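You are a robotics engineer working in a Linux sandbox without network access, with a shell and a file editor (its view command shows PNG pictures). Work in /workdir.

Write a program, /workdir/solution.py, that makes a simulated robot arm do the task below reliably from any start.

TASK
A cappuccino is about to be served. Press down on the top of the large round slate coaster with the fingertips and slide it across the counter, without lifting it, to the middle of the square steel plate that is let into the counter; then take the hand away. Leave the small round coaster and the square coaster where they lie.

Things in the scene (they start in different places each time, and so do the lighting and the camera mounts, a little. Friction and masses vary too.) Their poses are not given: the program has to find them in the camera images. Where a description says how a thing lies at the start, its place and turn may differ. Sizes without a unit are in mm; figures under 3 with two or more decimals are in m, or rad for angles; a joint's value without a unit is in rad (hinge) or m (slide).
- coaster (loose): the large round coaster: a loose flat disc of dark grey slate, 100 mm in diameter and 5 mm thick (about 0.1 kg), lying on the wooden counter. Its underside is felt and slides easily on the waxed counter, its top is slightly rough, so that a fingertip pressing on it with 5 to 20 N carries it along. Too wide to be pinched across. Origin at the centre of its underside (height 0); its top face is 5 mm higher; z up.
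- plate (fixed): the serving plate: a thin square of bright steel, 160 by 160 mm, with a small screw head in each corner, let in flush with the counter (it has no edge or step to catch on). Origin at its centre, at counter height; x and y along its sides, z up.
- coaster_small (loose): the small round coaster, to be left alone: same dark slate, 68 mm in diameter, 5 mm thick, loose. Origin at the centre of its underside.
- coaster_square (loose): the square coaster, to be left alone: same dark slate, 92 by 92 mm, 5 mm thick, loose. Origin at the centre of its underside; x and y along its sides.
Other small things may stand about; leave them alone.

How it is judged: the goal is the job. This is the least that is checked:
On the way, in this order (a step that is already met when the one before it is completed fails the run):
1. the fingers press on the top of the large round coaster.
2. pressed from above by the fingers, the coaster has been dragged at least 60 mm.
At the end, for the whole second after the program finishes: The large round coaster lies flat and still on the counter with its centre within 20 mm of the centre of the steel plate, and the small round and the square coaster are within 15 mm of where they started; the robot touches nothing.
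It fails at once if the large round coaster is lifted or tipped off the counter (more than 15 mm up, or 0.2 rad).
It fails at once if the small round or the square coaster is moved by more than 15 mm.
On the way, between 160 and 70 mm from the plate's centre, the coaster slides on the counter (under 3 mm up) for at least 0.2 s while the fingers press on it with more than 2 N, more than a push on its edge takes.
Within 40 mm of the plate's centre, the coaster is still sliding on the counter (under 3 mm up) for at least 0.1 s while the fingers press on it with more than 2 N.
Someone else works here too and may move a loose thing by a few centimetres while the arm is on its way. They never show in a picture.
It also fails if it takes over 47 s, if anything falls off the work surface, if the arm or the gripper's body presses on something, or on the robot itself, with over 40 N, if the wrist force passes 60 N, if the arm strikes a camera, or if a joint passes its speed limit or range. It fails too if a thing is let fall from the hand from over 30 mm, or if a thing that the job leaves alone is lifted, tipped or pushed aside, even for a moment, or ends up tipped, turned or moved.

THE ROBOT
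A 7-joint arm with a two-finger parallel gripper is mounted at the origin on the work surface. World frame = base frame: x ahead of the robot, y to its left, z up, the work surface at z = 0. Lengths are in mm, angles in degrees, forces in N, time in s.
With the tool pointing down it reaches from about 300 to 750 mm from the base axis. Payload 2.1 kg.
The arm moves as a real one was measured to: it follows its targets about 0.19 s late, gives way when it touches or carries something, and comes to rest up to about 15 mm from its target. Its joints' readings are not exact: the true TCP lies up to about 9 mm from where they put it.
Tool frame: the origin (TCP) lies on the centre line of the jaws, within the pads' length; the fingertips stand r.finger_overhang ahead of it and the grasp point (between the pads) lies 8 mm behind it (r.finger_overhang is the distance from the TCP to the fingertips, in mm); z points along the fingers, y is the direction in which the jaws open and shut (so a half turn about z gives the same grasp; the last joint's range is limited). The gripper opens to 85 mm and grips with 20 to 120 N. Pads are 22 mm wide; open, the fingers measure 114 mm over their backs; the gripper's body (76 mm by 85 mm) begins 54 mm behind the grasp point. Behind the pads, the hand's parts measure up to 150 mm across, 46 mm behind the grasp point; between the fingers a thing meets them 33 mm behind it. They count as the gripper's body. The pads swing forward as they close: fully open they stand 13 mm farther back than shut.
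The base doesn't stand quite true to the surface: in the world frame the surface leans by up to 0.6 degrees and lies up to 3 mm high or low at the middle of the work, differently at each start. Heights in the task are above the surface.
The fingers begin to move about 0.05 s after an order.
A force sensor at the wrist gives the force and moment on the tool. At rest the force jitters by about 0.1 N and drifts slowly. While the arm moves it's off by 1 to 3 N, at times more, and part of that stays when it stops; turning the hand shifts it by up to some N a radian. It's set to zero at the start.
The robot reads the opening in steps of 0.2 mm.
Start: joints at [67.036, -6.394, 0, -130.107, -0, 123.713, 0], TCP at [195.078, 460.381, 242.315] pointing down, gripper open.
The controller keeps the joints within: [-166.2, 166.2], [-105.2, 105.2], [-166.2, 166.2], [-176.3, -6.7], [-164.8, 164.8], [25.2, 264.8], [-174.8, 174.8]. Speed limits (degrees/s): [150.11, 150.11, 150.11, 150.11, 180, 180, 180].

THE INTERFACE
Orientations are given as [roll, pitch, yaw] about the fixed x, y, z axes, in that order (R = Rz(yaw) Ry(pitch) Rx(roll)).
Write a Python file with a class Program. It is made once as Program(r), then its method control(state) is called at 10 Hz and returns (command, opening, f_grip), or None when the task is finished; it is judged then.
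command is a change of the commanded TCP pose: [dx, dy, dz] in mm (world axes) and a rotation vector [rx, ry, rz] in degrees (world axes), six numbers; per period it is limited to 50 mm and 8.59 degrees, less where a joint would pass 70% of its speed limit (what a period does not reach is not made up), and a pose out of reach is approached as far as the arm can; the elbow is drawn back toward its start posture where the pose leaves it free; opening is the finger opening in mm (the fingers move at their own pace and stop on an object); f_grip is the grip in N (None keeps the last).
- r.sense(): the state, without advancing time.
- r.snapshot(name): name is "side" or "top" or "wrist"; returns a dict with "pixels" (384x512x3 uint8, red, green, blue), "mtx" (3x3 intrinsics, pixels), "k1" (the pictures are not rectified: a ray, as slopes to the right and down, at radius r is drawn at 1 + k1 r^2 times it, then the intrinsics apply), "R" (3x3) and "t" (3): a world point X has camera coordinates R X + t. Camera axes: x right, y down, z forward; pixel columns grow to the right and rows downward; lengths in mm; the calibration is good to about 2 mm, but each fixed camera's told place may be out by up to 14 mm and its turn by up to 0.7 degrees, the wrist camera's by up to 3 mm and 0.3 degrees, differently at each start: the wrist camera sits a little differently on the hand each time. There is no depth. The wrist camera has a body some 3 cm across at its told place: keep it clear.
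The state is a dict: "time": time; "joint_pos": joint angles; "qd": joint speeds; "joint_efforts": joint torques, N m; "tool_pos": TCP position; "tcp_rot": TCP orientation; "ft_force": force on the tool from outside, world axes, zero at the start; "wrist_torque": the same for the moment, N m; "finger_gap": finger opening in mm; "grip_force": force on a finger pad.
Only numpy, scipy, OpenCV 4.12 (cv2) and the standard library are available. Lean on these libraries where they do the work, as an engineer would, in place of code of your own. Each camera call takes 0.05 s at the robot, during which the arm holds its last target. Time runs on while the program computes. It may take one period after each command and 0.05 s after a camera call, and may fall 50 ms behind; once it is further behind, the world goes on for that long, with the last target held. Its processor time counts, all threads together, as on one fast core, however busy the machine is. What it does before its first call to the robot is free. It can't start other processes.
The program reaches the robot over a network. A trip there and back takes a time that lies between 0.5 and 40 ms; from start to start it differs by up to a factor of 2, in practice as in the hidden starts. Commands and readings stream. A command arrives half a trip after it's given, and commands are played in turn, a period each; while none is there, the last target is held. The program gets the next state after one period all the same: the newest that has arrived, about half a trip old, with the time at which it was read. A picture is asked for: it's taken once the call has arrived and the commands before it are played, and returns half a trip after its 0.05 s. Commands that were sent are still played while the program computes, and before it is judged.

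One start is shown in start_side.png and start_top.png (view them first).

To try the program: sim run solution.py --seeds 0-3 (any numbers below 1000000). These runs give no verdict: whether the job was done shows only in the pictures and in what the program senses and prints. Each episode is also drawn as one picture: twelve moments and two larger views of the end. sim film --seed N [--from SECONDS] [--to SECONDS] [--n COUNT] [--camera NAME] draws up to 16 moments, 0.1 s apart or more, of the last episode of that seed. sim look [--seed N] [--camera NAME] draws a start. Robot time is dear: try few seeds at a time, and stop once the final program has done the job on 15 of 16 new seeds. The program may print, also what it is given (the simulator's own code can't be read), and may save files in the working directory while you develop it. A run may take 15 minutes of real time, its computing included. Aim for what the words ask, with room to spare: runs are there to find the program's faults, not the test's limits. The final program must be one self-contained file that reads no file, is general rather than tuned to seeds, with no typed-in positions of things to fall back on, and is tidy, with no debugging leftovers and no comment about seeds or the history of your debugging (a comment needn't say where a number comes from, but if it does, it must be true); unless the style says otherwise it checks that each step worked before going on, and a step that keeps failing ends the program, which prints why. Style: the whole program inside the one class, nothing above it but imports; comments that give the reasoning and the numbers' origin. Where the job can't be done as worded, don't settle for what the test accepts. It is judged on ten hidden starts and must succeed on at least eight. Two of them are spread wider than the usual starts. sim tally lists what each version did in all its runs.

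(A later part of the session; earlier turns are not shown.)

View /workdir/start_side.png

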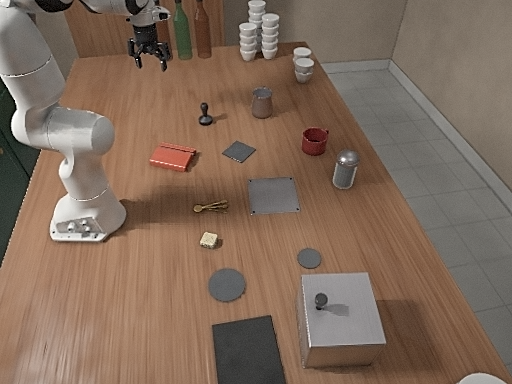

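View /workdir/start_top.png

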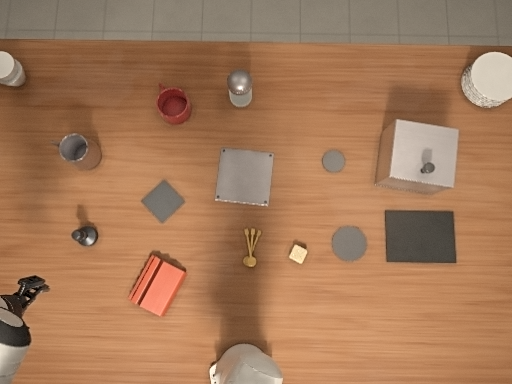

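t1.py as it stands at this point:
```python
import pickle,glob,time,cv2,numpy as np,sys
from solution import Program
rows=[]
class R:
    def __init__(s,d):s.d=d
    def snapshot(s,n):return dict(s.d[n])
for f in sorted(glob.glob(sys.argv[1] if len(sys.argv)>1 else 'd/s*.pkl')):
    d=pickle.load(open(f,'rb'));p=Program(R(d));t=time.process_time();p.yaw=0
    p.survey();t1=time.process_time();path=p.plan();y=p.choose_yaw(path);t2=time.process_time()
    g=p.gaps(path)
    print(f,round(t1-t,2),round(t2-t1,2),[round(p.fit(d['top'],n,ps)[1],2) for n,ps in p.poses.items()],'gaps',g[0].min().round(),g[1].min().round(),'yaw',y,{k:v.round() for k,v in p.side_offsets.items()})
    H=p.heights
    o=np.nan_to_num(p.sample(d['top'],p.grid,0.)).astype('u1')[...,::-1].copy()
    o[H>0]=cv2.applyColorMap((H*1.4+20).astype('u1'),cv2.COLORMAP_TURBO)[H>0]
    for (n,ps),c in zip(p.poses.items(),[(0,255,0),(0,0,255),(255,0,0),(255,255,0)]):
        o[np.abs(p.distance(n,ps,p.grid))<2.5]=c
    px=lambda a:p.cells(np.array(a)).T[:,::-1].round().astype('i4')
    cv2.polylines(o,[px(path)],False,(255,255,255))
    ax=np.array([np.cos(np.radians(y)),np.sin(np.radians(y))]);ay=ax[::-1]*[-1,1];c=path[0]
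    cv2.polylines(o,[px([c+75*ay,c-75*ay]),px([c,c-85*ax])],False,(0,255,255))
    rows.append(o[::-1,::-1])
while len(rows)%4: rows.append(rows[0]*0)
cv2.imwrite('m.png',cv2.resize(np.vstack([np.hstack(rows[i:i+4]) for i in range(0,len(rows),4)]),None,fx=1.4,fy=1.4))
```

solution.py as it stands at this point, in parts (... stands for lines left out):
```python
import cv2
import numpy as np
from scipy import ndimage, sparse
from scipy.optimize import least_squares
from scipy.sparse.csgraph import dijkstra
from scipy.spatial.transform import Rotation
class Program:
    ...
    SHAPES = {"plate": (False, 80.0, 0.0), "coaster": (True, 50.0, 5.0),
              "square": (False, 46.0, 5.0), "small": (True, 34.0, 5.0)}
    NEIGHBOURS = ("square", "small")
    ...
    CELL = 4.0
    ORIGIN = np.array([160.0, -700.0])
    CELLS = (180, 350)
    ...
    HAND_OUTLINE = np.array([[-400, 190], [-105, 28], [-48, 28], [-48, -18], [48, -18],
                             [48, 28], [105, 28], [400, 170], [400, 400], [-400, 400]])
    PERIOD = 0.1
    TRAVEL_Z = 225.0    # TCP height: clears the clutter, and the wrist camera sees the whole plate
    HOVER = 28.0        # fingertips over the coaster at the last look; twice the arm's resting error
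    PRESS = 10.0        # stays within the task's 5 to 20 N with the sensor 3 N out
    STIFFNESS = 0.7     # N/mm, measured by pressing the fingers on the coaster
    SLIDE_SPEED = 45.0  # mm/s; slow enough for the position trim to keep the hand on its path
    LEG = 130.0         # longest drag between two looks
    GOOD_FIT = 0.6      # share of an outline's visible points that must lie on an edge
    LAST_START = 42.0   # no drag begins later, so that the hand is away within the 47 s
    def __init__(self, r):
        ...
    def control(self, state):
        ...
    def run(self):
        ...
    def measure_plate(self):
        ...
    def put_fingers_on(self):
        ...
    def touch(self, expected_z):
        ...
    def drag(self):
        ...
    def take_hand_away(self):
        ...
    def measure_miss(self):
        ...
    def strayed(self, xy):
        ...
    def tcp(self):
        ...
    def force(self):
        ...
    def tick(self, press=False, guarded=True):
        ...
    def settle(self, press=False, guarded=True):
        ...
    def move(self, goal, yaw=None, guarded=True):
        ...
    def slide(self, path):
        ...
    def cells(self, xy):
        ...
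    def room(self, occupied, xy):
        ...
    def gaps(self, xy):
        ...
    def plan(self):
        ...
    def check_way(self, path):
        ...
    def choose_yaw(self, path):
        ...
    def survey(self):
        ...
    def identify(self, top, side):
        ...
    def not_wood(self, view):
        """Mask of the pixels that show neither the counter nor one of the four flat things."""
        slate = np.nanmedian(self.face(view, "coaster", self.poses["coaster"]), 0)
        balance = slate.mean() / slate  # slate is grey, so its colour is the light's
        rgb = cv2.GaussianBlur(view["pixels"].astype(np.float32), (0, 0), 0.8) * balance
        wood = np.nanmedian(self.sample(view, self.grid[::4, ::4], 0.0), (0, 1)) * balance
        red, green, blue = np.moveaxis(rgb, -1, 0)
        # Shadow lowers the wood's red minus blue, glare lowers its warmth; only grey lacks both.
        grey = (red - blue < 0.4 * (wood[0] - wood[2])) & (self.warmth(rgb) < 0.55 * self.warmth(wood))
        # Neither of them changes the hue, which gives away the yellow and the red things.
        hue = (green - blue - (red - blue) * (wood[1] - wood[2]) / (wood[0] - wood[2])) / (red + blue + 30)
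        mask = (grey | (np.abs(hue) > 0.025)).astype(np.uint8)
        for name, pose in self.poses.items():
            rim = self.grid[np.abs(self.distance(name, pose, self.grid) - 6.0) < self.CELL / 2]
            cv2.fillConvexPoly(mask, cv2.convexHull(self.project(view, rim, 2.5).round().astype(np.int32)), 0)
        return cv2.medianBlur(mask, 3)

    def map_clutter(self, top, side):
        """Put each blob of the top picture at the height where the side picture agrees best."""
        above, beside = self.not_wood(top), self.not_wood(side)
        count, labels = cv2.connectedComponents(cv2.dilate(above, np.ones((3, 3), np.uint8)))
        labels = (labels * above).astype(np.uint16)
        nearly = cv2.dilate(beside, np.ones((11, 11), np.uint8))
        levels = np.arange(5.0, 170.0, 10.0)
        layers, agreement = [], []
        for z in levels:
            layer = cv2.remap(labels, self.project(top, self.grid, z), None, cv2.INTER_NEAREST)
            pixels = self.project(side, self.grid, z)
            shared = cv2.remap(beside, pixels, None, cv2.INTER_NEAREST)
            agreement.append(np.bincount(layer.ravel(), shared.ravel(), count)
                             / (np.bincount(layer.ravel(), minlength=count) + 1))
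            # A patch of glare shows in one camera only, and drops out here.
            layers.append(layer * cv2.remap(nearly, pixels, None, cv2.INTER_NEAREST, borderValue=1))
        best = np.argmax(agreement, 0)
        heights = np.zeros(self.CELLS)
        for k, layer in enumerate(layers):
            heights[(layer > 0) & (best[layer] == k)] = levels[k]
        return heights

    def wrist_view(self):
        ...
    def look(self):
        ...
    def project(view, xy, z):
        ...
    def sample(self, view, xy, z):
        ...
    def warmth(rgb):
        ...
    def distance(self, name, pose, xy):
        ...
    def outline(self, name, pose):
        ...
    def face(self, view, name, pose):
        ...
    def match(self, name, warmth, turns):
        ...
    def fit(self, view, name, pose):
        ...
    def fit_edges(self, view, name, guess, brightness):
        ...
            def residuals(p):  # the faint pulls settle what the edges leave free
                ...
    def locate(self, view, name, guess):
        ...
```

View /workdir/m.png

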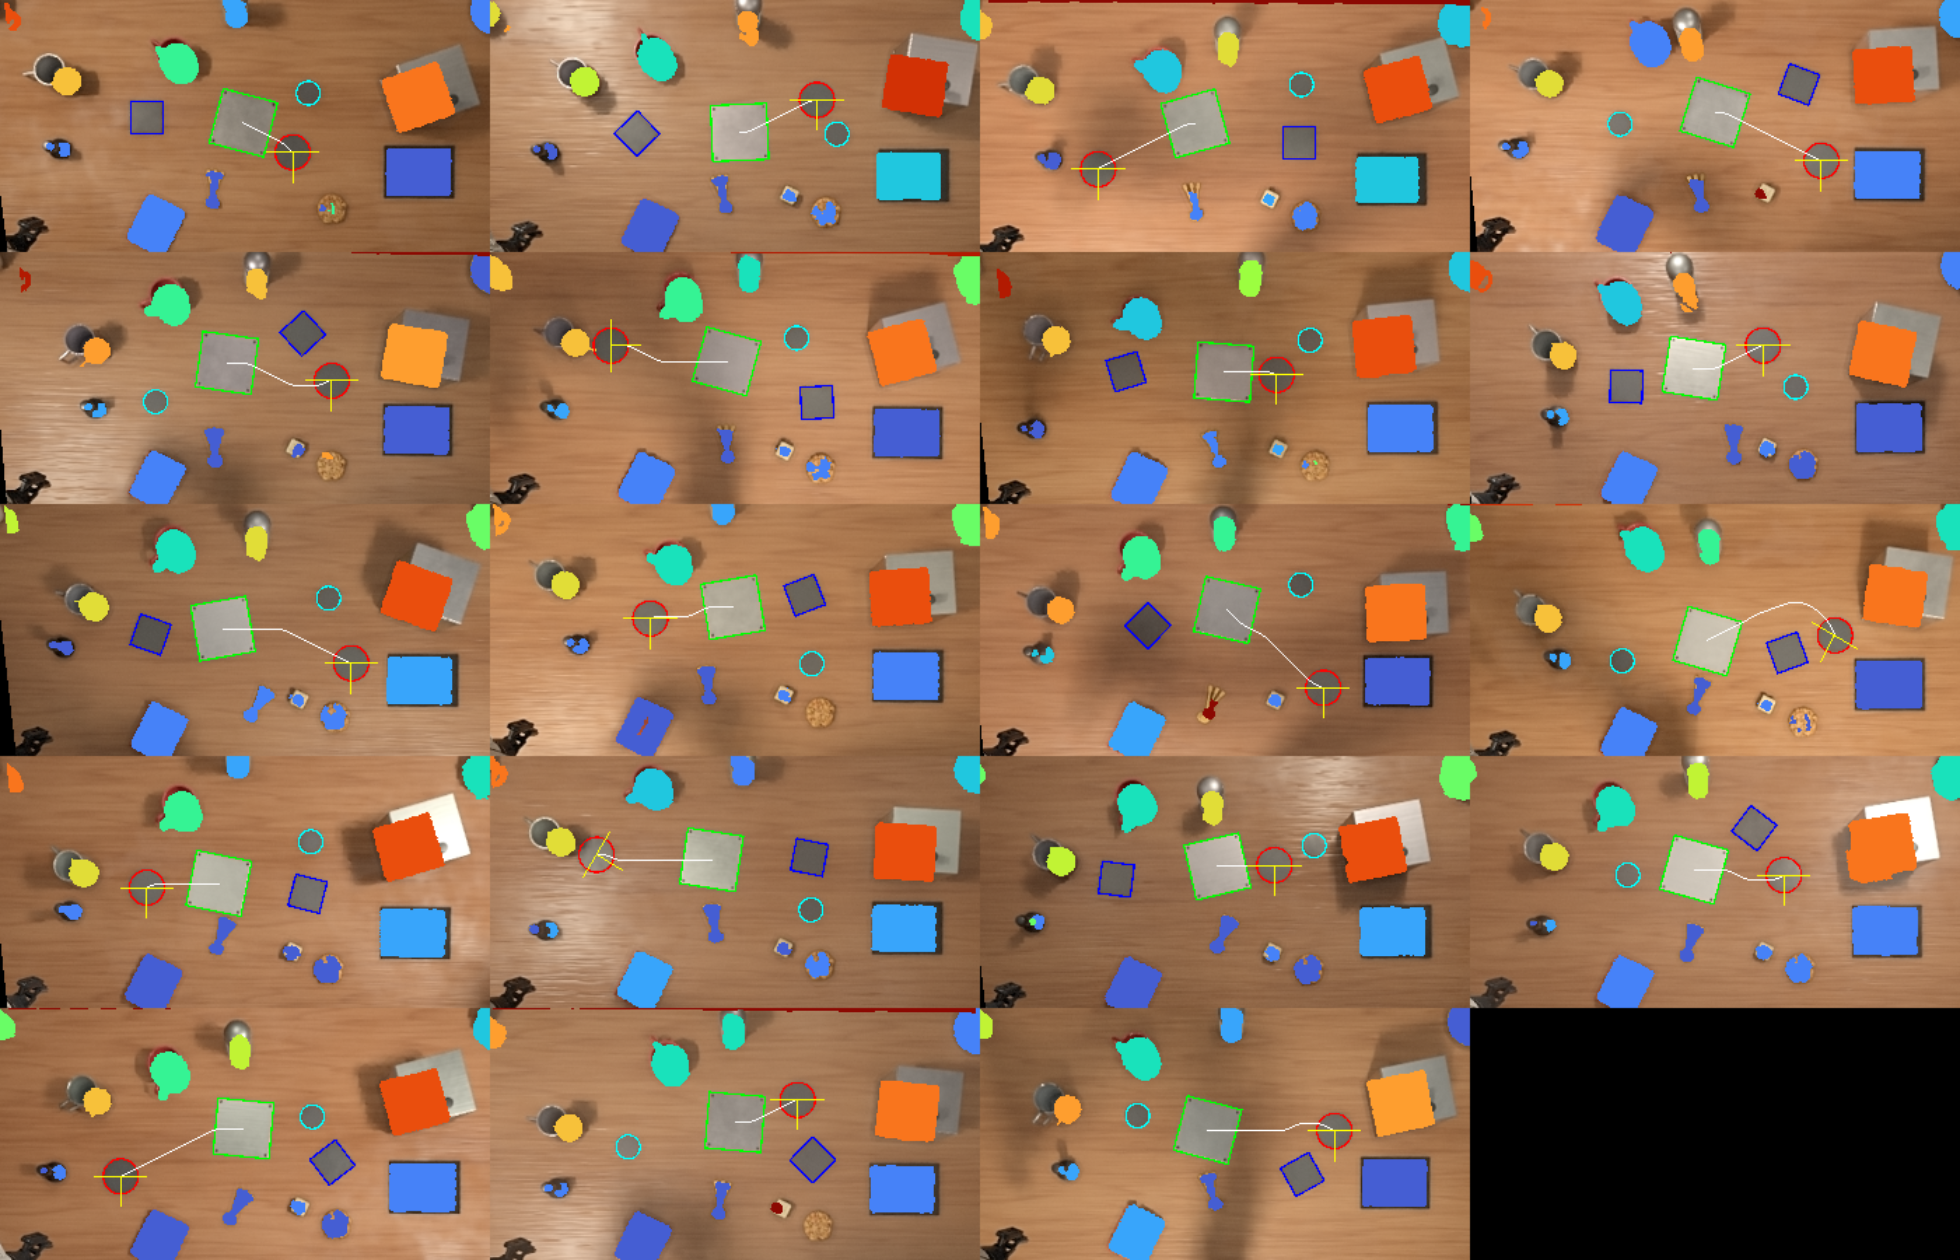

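```bash
cd /workdir; python3 - <<'E'
s=open('solution.py').read()
s=s.replace('''        """Mask of the pixels that show neither the counter nor one of the four flat things."""''','''        """The pixels that show neither the counter nor a flat thing: 1 if grey, 2 if coloured."""''')
s=s.replace('''        mask = (grey | (np.abs(hue) > 0.025)).astype(np.uint8)
''','''        mask = np.where(grey, 1, 2 * (np.abs(hue) > 0.021)).astype(np.uint8)
''')
s=s.replace('''        above, beside = self.not_wood(top), self.not_wood(side)
        count, labels = cv2.connectedComponents(cv2.dilate(above, np.ones((3, 3), np.uint8)))
        labels = (labels * above).astype(np.uint16)
''','''        above, beside = self.not_wood(top), np.minimum(self.not_wood(side), 1)
        count, labels = cv2.connectedComponents(cv2.dilate(above, np.ones((3, 3), np.uint8)))
        labels = (labels * (above > 0)).astype(np.uint16)
        coloured = np.bincount(labels.ravel(), above.ravel() == 2) > 0.5 * np.bincount(labels.ravel())
''')
s=s.replace('''            # A patch of glare shows in one camera only, and drops out here.
            layers.append(layer * cv2.remap(nearly, pixels, None, cv2.INTER_NEAREST, borderValue=1))
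        best = np.argmax(agreement, 0)
''','''            # Strong glare can pass for grey, but it shows in one camera only.
            confirmed = cv2.remap(nearly, pixels, None, cv2.INTER_NEAREST, borderValue=1) > 0
            layers.append(layer * (confirmed | coloured[layer]))
        best = np.argmax(agreement, 0)
''')
open('solution.py','w').write(s)
E
cat > wrap.txt <<'E'

Base = Program
class Program(Base):
    def look(self):
        old={k:v.copy() for k,v in self.poses.items()}; self.q=[]
        ok=Base.look(self)
        print(f"{self.state['time']:.1f} look ok={ok} tcp={self.state['tool_pos'].round(1)} yaw={self.yaw:.0f} F={self.force().round(1)} lvl={self.level:.1f} off={(self.poses['coaster'][:2]-self.tcp()).round(1)} toplate={self.strayed(self.poses['plate'][:2]):.1f} d:", ' '.join(f"{k[:2]}{np.linalg.norm((self.poses[k]-old[k])[:2]):.0f}" for k in old), 'q',self.q)
        return ok
    q=[]
    def locate(self,v,n,g):
        r=Base.locate(self,v,n,g); self.q.append(f"{n[:2]}{r[1]:.2f}"); return r
    def wrist_view(self):
        v=Base.wrist_view(self)
        import pickle
        self.views=getattr(self,'views',[])+[({k:x for k,x in v.items()},{k:x.copy() for k,x in self.poses.items()})]
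        return v
    def slide(self,path):
        L=[];g=Base.slide(self,path);gp=self.gaps(path+self.poses['coaster'][:2]-self.tcp())
        dense=np.concatenate([np.linspace(a,b,10) for a,b in zip(path[:-1],path[1:])])
        for _ in g:
            L.append([np.linalg.norm(dense-self.tcp(),axis=1).min(),self.force()[2],np.linalg.norm(self.force()[:2])]); yield
        L=np.array(L);print(f"    slide xtrack {L[:,0].max():.1f} Fz {L[:,1].min():.1f}..{L[:,1].max():.1f} Fxy {L[:,2].max():.1f} gaps {gp[0].min():.0f} {gp[1].min():.0f} trim {self.trim.round()}")
    def measure_miss(self):
        self.q=[];m=Base.measure_miss(self);print('final q',self.q)
        s=self.r.snapshot('side');a=self.locate(s,'plate',self.poses['plate']);b=self.locate(s,'coaster',self.poses['coaster']+a[0]-self.poses['plate'])
        print('side camera miss',np.linalg.norm((a[0]-b[0])[:2]).round(1),round(a[1],2),round(b[1],2));return m
    def run(self):
        yield from Base.run(self)
        import pickle
        tag='%d_%d'%tuple(self.views[0][1]['plate'][:2]);print('tag',tag)
        pickle.dump(self.views,open(f'/workdir/w/{tag}.pkl','wb'))
E
python3 t1.py | cut -c1-80 | head -19; cat solution.py wrap.txt > dev.py; sim run dev.py --seeds 4,6,11,13
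```

```text
d/s000.pkl 0.5 0.01 [1.0, 0.98, 0.97, 0.92] gaps 75.0 106.0 yaw 0.0 {'square': a
d/s001.pkl 0.48 0.01 [0.97, 0.95, 0.97, 0.98] gaps 29.0 79.0 yaw 0.0 {'square': 
d/s002.pkl 0.48 0.02 [1.0, 1.0, 0.98, 1.0] gaps 202.0 53.0 yaw 0.0 {'square': ar
d/s003.pkl 0.49 0.02 [0.98, 1.0, 1.0, 1.0] gaps 66.0 46.0 yaw 0.0 {'square': arr
d/s004.pkl 0.48 0.02 [1.0, 1.0, 1.0, 1.0] gaps 34.0 93.0 yaw 0.0 {'square': arra
d/s005.pkl 0.47 0.01 [0.98, 0.97, 1.0, 0.98] gaps 127.0 -18.0 yaw 105.0 {'square
d/s006.pkl 0.48 0.01 [0.95, 1.0, 0.98, 0.98] gaps 53.0 122.0 yaw 0.0 {'square': 
d/s007.pkl 0.5 0.01 [0.92, 1.0, 1.0, 0.98] gaps 67.0 112.0 yaw 0.0 {'square': ar
d/s008.pkl 0.51 0.02 [1.0, 1.0, 0.92, 0.98] gaps 53.0 57.0 yaw 0.0 {'square': ar
d/s009.pkl 0.48 0.01 [1.0, 1.0, 0.98, 1.0] gaps 108.0 41.0 yaw 0.0 {'square': ar
d/s010.pkl 0.48 0.02 [1.0, 0.94, 0.94, 0.95] gaps 96.0 42.0 yaw 0.0 {'square': a
d/s011.pkl 0.48 0.01 [0.98, 1.0, 1.0, 1.0] gaps 34.0 43.0 yaw -30.0 {'square': a
d/s012.pkl 0.46 0.01 [0.98, 1.0, 1.0, 0.98] gaps 157.0 47.0 yaw 0.0 {'square': a
d/s013.pkl 0.45 0.01 [0.98, 0.94, 1.0, 1.0] gaps 178.0 15.0 yaw 60.0 {'square': 
d/s014.pkl 0.49 0.01 [1.0, 0.97, 0.97, 0.94] gaps 43.0 67.0 yaw 0.0 {'square': a
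d/s015.pkl 0.46 0.01 [0.98, 1.0, 1.0, 1.0] gaps 33.0 106.0 yaw 0.0 {'square': ar
d/s016.pkl 0.46 0.02 [0.97, 1.0, 1.0, 1.0] gaps 115.0 77.0 yaw 0.0 {'square': ar
d/s017.pkl 0.48 0.01 [1.0, 0.98, 1.0, 1.0] gaps 65.0 124.0 yaw 0.0 {'square': ar
d/s018.pkl 0.53 0.02 [0.98, 1.0, 1.0, 0.98] gaps 33.0 68.0 yaw 0.0 {'square': ar
seed 4: ran (35.06 s, 0.57 s of it while the program computed)
  peaks (forces smoothed over 0.04 s; joint_speed as a share of its limit): {'wrist_N': 14.06, 'joint_speed': 0.29}
  printed:
    8.3 look ok=True tcp=[627.1 339.  221.9] yaw=105 F=[ 0.4  0.1 -0.1] lvl=1.0 off=[1.1 9. ] toplate=341.7 d: pl0 co8 sq0 sm0 q ['sq0.00', 'sq0.94', 'sm0.00', 'sm0.92', 'co1.00']
    10.1 look ok=True tcp=[628.1 347.9  44.3] yaw=105 F=[0.2 0.1 0.2] lvl=1.0 off=[-3.4  1.8] toplate=342.8 d: pl0 co4 sq0 sm0 q ['sq0.00', 'sq0.97', 'sm0.00', 'sm0.97', 'co1.00']
    14.7 look ok=True tcp=[625.7 350.1  16.3] yaw=105 F=[-1.6 -1.3  8.5] lvl=0.3 off=[0.1 0.8] toplate=344.3 d: pl0 co2 sq0 sm0 q ['sq0.00', 'sq0.98', 'sm0.00', 'sm0.94', 'co1.00']
        slide xtrack 10.2 Fz 8.5..13.4 Fxy 4.1 gaps 127 -28 trim [-9. -7.]
    19.3 look ok=True tcp=[618.9 236.9  16.5] yaw=105 F=[2.2 1.3 9.1] lvl=0.5 off=[0.5 1.1] toplate=231.5 d: pl0 co0 sq0 sm0 q ['sq0.00', 'sq0.95', 'sm0.00', 'sm0.94', 'co1.00']
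        slide xtrack 4.5 Fz 8.8..12.6 Fxy 3.9 gaps 127 46 trim [-4. -9.]
    23.9 look ok=True tcp=[577. 126.  17.] yaw=105 F=[-0.4  2.6  9.8] lvl=1.0 off=[0.4 1. ] toplate=117.4 d: pl0 co0 sq0 sm0 q ['sq0.00', 'sq1.00', 'sm0.00', 'sm0.94', 'co0.95']
        slide xtrack 5.5 Fz 8.9..11.3 Fxy 3.4 gaps 127 62 trim [-5. -7.]
    28.4 look ok=True tcp=[578.3   7.7  17.3] yaw=105 F=[0.2 2.6 9.9] lvl=1.3 off=[1.1 0.7] toplate=7.2 d: pl7 co1 sq0 sm0 q ['sq0.00', 'sq0.95', 'sm0.00', 'sm0.91', 'co1.00']
        slide xtrack 1.5 Fz 9.5..10.4 Fxy 3.3 gaps 126 98 trim [-9.  9.]
    30.5 look ok=True tcp=[578.1  13.8  17.2] yaw=105 F=[ 0.8 -3.2 10.3] lvl=1.2 off=[1.1 0.4] toplate=2.5 d: pl1 co0 sq0 sm0 q ['sq0.00', 'sq0.98', 'sm0.00', 'sm0.95', 'co1.00']
    final q ['pl1.00', 'co1.00']
    side camera miss 2.5 0.88 0.94
    Done: the coaster lies 1.3 mm from the middle of the plate.
    tag 565_21
seed 6: ran (26.76 s, 0.5 s of it while the program computed)
  peaks (forces smoothed over 0.04 s; joint_speed as a share of its limit): {'wrist_N': 14.64, 'joint_speed': 0.22}
  printed:
    7.2 look ok=True tcp=[ 538.3 -156.3  221.4] yaw=0 F=[ 0.1 -0.4  0. ] lvl=4.1 off=[-6.2 -0.8] toplate=151.7 d: pl0 co5 sq0 sm5 q ['sq0.00', 'sq0.98', 'sm1.00', 'co1.00']
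    9.0 look ok=True tcp=[ 530.2 -156.7   45.5] yaw=0 F=[0.5 0.1 0.6] lvl=4.1 off=[0.6 4. ] toplate=147.4 d: pl0 co5 sq0 sm0 q ['sq0.00', 'sq0.47', 'sm0.00', 'sm0.98', 'co1.00']
    13.5 look ok=True tcp=[ 531.9 -153.    16.9] yaw=0 F=[-2.2  0.7  8.8] lvl=0.9 off=[2.  0.5] toplate=146.9 d: pl0 co3 sq0 sm0 q ['sq0.00', 'sq0.44', 'sm0.00', 'sm0.94', 'co1.00']
        slide xtrack 10.3 Fz 8.8..14.1 Fxy 4.1 gaps 54 124 trim [-18.   1.]
    17.2 look ok=True tcp=[542.1 -75.5  16.9] yaw=0 F=[ 3.1  0.8 10. ] lvl=0.9 off=[2.5 0.4] toplate=69.2 d: pl0 co0 sq0 sm0 q ['sq0.00', 'sq0.44', 'sm0.00', 'sm0.97', 'co1.00']
        slide xtrack 4.3 Fz 8.4..11.3 Fxy 4.3 gaps 112 124 trim [-2.  5.]
    20.7 look ok=True tcp=[539.2  -4.6  17.2] yaw=0 F=[-1.3 -2.   8.3] lvl=1.2 off=[2.5 0.4] toplate=3.5 d: pl5 co0 sq0 sm0 q ['sq0.00', 'sq0.52', 'sm0.00', 'sm0.97', 'co1.00']
        slide xtrack 1.4 Fz 8.1..9.7 Fxy 2.7 gaps 169 121 trim [1. 6.]
    22.1 look ok=True tcp=[541.9  -2.4  17.1] yaw=0 F=[-1.4 -2.3  9.3] lvl=1.1 off=[2.6 0.4] toplate=1.6 d: pl0 co0 sq0 sm0 q ['sq0.00', 'sq0.47', 'sm0.00', 'sm0.98', 'co1.00']
    final q ['pl1.00', 'co0.98']
    side camera miss 1.7 0.98 0.97
    Done: the coaster lies 1.8 mm from the middle of the plate.
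    tag 535_0
seed 11: ran (36.34 s, 0.53 s of it while the program computed)
  peaks (forces smoothed over 0.04 s; joint_speed as a share of its limit): {'wrist_N': 13.58, 'joint_speed': 0.22}
  printed:
    7.8 look ok=True tcp=[ 528.9 -353.5  217.8] yaw=-30 F=[-0.2  0.2  0.4] lvl=-2.5 off=[-11.6  -5.5] toplate=371.2 d: pl0 co11 sq11 sm0 q ['sq1.00', 'sm0.00', 'sm0.78', 'co1.00']
    9.8 look ok=True tcp=[ 519.8 -358.9   42.3] yaw=-30 F=[-0.2  0.2  0.3] lvl=-2.5 off=[-2.6  3.6] toplate=367.3 d: pl0 co4 sq0 sm0 q ['sq0.00', 'sq0.91', 'sm0.00', 'sm0.70', 'co1.00']
    14.2 look ok=True tcp=[ 517.3 -355.4   13.4] yaw=-30 F=[-2.6  1.7  8.6] lvl=-2.6 off=[0.2 0.6] toplate=366.9 d: pl0 co1 sq0 sm0 q ['sq0.00', 'sq0.67', 'sm0.00', 'sm0.36', 'co1.00']
        slide xtrack 6.1 Fz 8.6..10.9 Fxy 4.1 gaps 35 40 trim [-4.  9.]
    18.5 look ok=True tcp=[ 604.2 -291.2   13.3] yaw=-30 F=[-1.6 -2.5  9.9] lvl=-2.7 off=[0.7 0.2] toplate=317.4 d: pl0 co1 sq0 sm0 q ['sq0.00', 'sq0.97', 'sm0.00', 'sm0.67', 'co1.00']
        slide xtrack 5.5 Fz 9.5..13.0 Fxy 4.6 gaps 35 56 trim [-10.   8.]
    22.9 look ok=True tcp=[ 593.7 -184.7   12.8] yaw=-30 F=[ 1.  -2.3  9.7] lvl=-3.2 off=[0.8 0.3] toplate=213.7 d: pl0 co0 sq10 sm0 q ['sq1.00', 'sm0.00', 'sm0.86', 'co1.00']
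        slide xtrack 4.4 Fz 9.4..11.5 Fxy 3.9 gaps 27 56 trim [-11.   7.]
    27.3 look ok=True tcp=[557.4 -83.   12.4] yaw=-30 F=[ 1.1 -2.5  9.8] lvl=-3.6 off=[1.  0.3] toplate=106.2 d: pl0 co0 sq5 sm0 q ['sq0.94', 'sm0.00', 'sm0.64', 'co1.00']
        slide xtrack 3.4 Fz 9.4..11.4 Fxy 3.7 gaps 41 56 trim [-12.   4.]
    31.6 look ok=True tcp=[508.2  13.4  12. ] yaw=-30 F=[ 1.2 -2.2  9.9] lvl=-4.0 off=[1.3 0.5] toplate=2.8 d: pl4 co0 sq0 sm0 q ['sq0.00', 'sq0.98', 'sm0.00', 'sm0.52', 'co1.00']
    final q ['pl1.00', 'co0.98']
    side camera miss 2.9 0.95 0.97
    Done: the coaster lies 3.1 mm from the middle of the plate.
    tag 486_19
seed 13: ran (32.57 s, 0.53 s of it while the program computed)
  peaks (forces smoothed over 0.04 s; joint_speed as a share of its limit): {'wrist_N': 13.68, 'joint_speed': 0.22}; upsets: ['coaster was moved 32 mm at 5.7 s']
  printed:
    6.8 look ok=True tcp=[586.5 376.1 222.1] yaw=60 F=[-0.1 -0.1 -0.2] lvl=1.7 off=[-12.7 -27.1] toplate=302.7 d: pl0 co30 sq0 sm0 q ['sq0.00', 'sq0.89', 'sm0.00', 'sm0.94', 'co1.00']
    8.2 look ok=True tcp=[573.5 346.6 220.2] yaw=60 F=[ 0.1  0.1 -0. ] lvl=1.7 off=[-0.   2.1] toplate=302.5 d: pl0 co0 sq0 sm0 q ['sq0.00', 'sq0.91', 'sm0.00', 'sm0.88', 'co1.00']
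    10.1 look ok=True tcp=[573.6 348.6  45.3] yaw=60 F=[0.1 0.3 0.3] lvl=1.7 off=[-3.4  2.6] toplate=304.9 d: pl0 co4 sq0 sm0 q ['sq0.00', 'sq0.94', 'sm0.00', 'sm0.89', 'co1.00']
    14.2 look ok=True tcp=[569.1 350.5  15.6] yaw=60 F=[-2.2 -1.4  8.6] lvl=-0.4 off=[1.1 2. ] toplate=306.2 d: pl0 co1 sq0 sm0 q ['sq0.00', 'sq0.94', 'sm0.00', 'sm0.86', 'co1.00']
        slide xtrack 12.7 Fz 8.6..12.9 Fxy 4.4 gaps 178 40 trim [ -7. -10.]
    18.5 look ok=True tcp=[572.4 247.4  15.2] yaw=60 F=[0.4 2.8 9.5] lvl=-0.8 off=[1.4 2.2] toplate=203.4 d: pl0 co0 sq0 sm0 q ['sq0.00', 'sq0.95', 'sm0.00', 'sm0.86', 'co1.00']
        slide xtrack 5.2 Fz 9.3..11.8 Fxy 4.1 gaps 178 76 trim [-8. -9.]
    22.8 look ok=True tcp=[573.6 144.6  15. ] yaw=60 F=[-0.1  3.1 10. ] lvl=-1.0 off=[1.1 2. ] toplate=100.4 d: pl0 co0 sq0 sm0 q ['sq0.00', 'sq0.94', 'sm0.00', 'sm0.84', 'co1.00']
        slide xtrack 3.2 Fz 9.1..10.5 Fxy 3.8 gaps 178 76 trim [-11. -10.]
    25.9 look ok=True tcp=[573.1  43.1  14.7] yaw=60 F=[ 0.3  2.7 10. ] lvl=-1.3 off=[1.5 2.3] toplate=8.3 d: pl7 co0 sq0 sm0 q ['sq0.00', 'sq0.94', 'sm0.00', 'sm0.97', 'co1.00']
        slide xtrack 2.3 Fz 9.5..10.3 Fxy 3.6 gaps 177 73 trim [-17.   7.]
    28.0 look ok=True tcp=[567.3  48.8  14.8] yaw=60 F=[ 2.  -2.8 10.3] lvl=-1.2 off=[1.4 2.1] toplate=2.7 d: pl0 co0 sq0 sm0 q ['sq0.00', 'sq0.86', 'sm0.00', 'sm0.92', 'co1.00']
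    final q ['pl1.00', 'co1.00']
    side camera miss 3.6 0.95 0.98
    Done: the coaster lies 2.2 mm from the middle of the plate.
    tag 581_64
seed 4 drawn, picture: /workdir/pics/film_24_4.png
seed 6 drawn, picture: /workdir/pics/film_24_6.png
seed 11 drawn, picture: /workdir/pics/film_24_11.png
seed 13 drawn, picture: /workdir/pics/film_24_13.png
4 run
```

View /workdir/pics/film_24_4.png

View /workdir/pics/film_24_11.png

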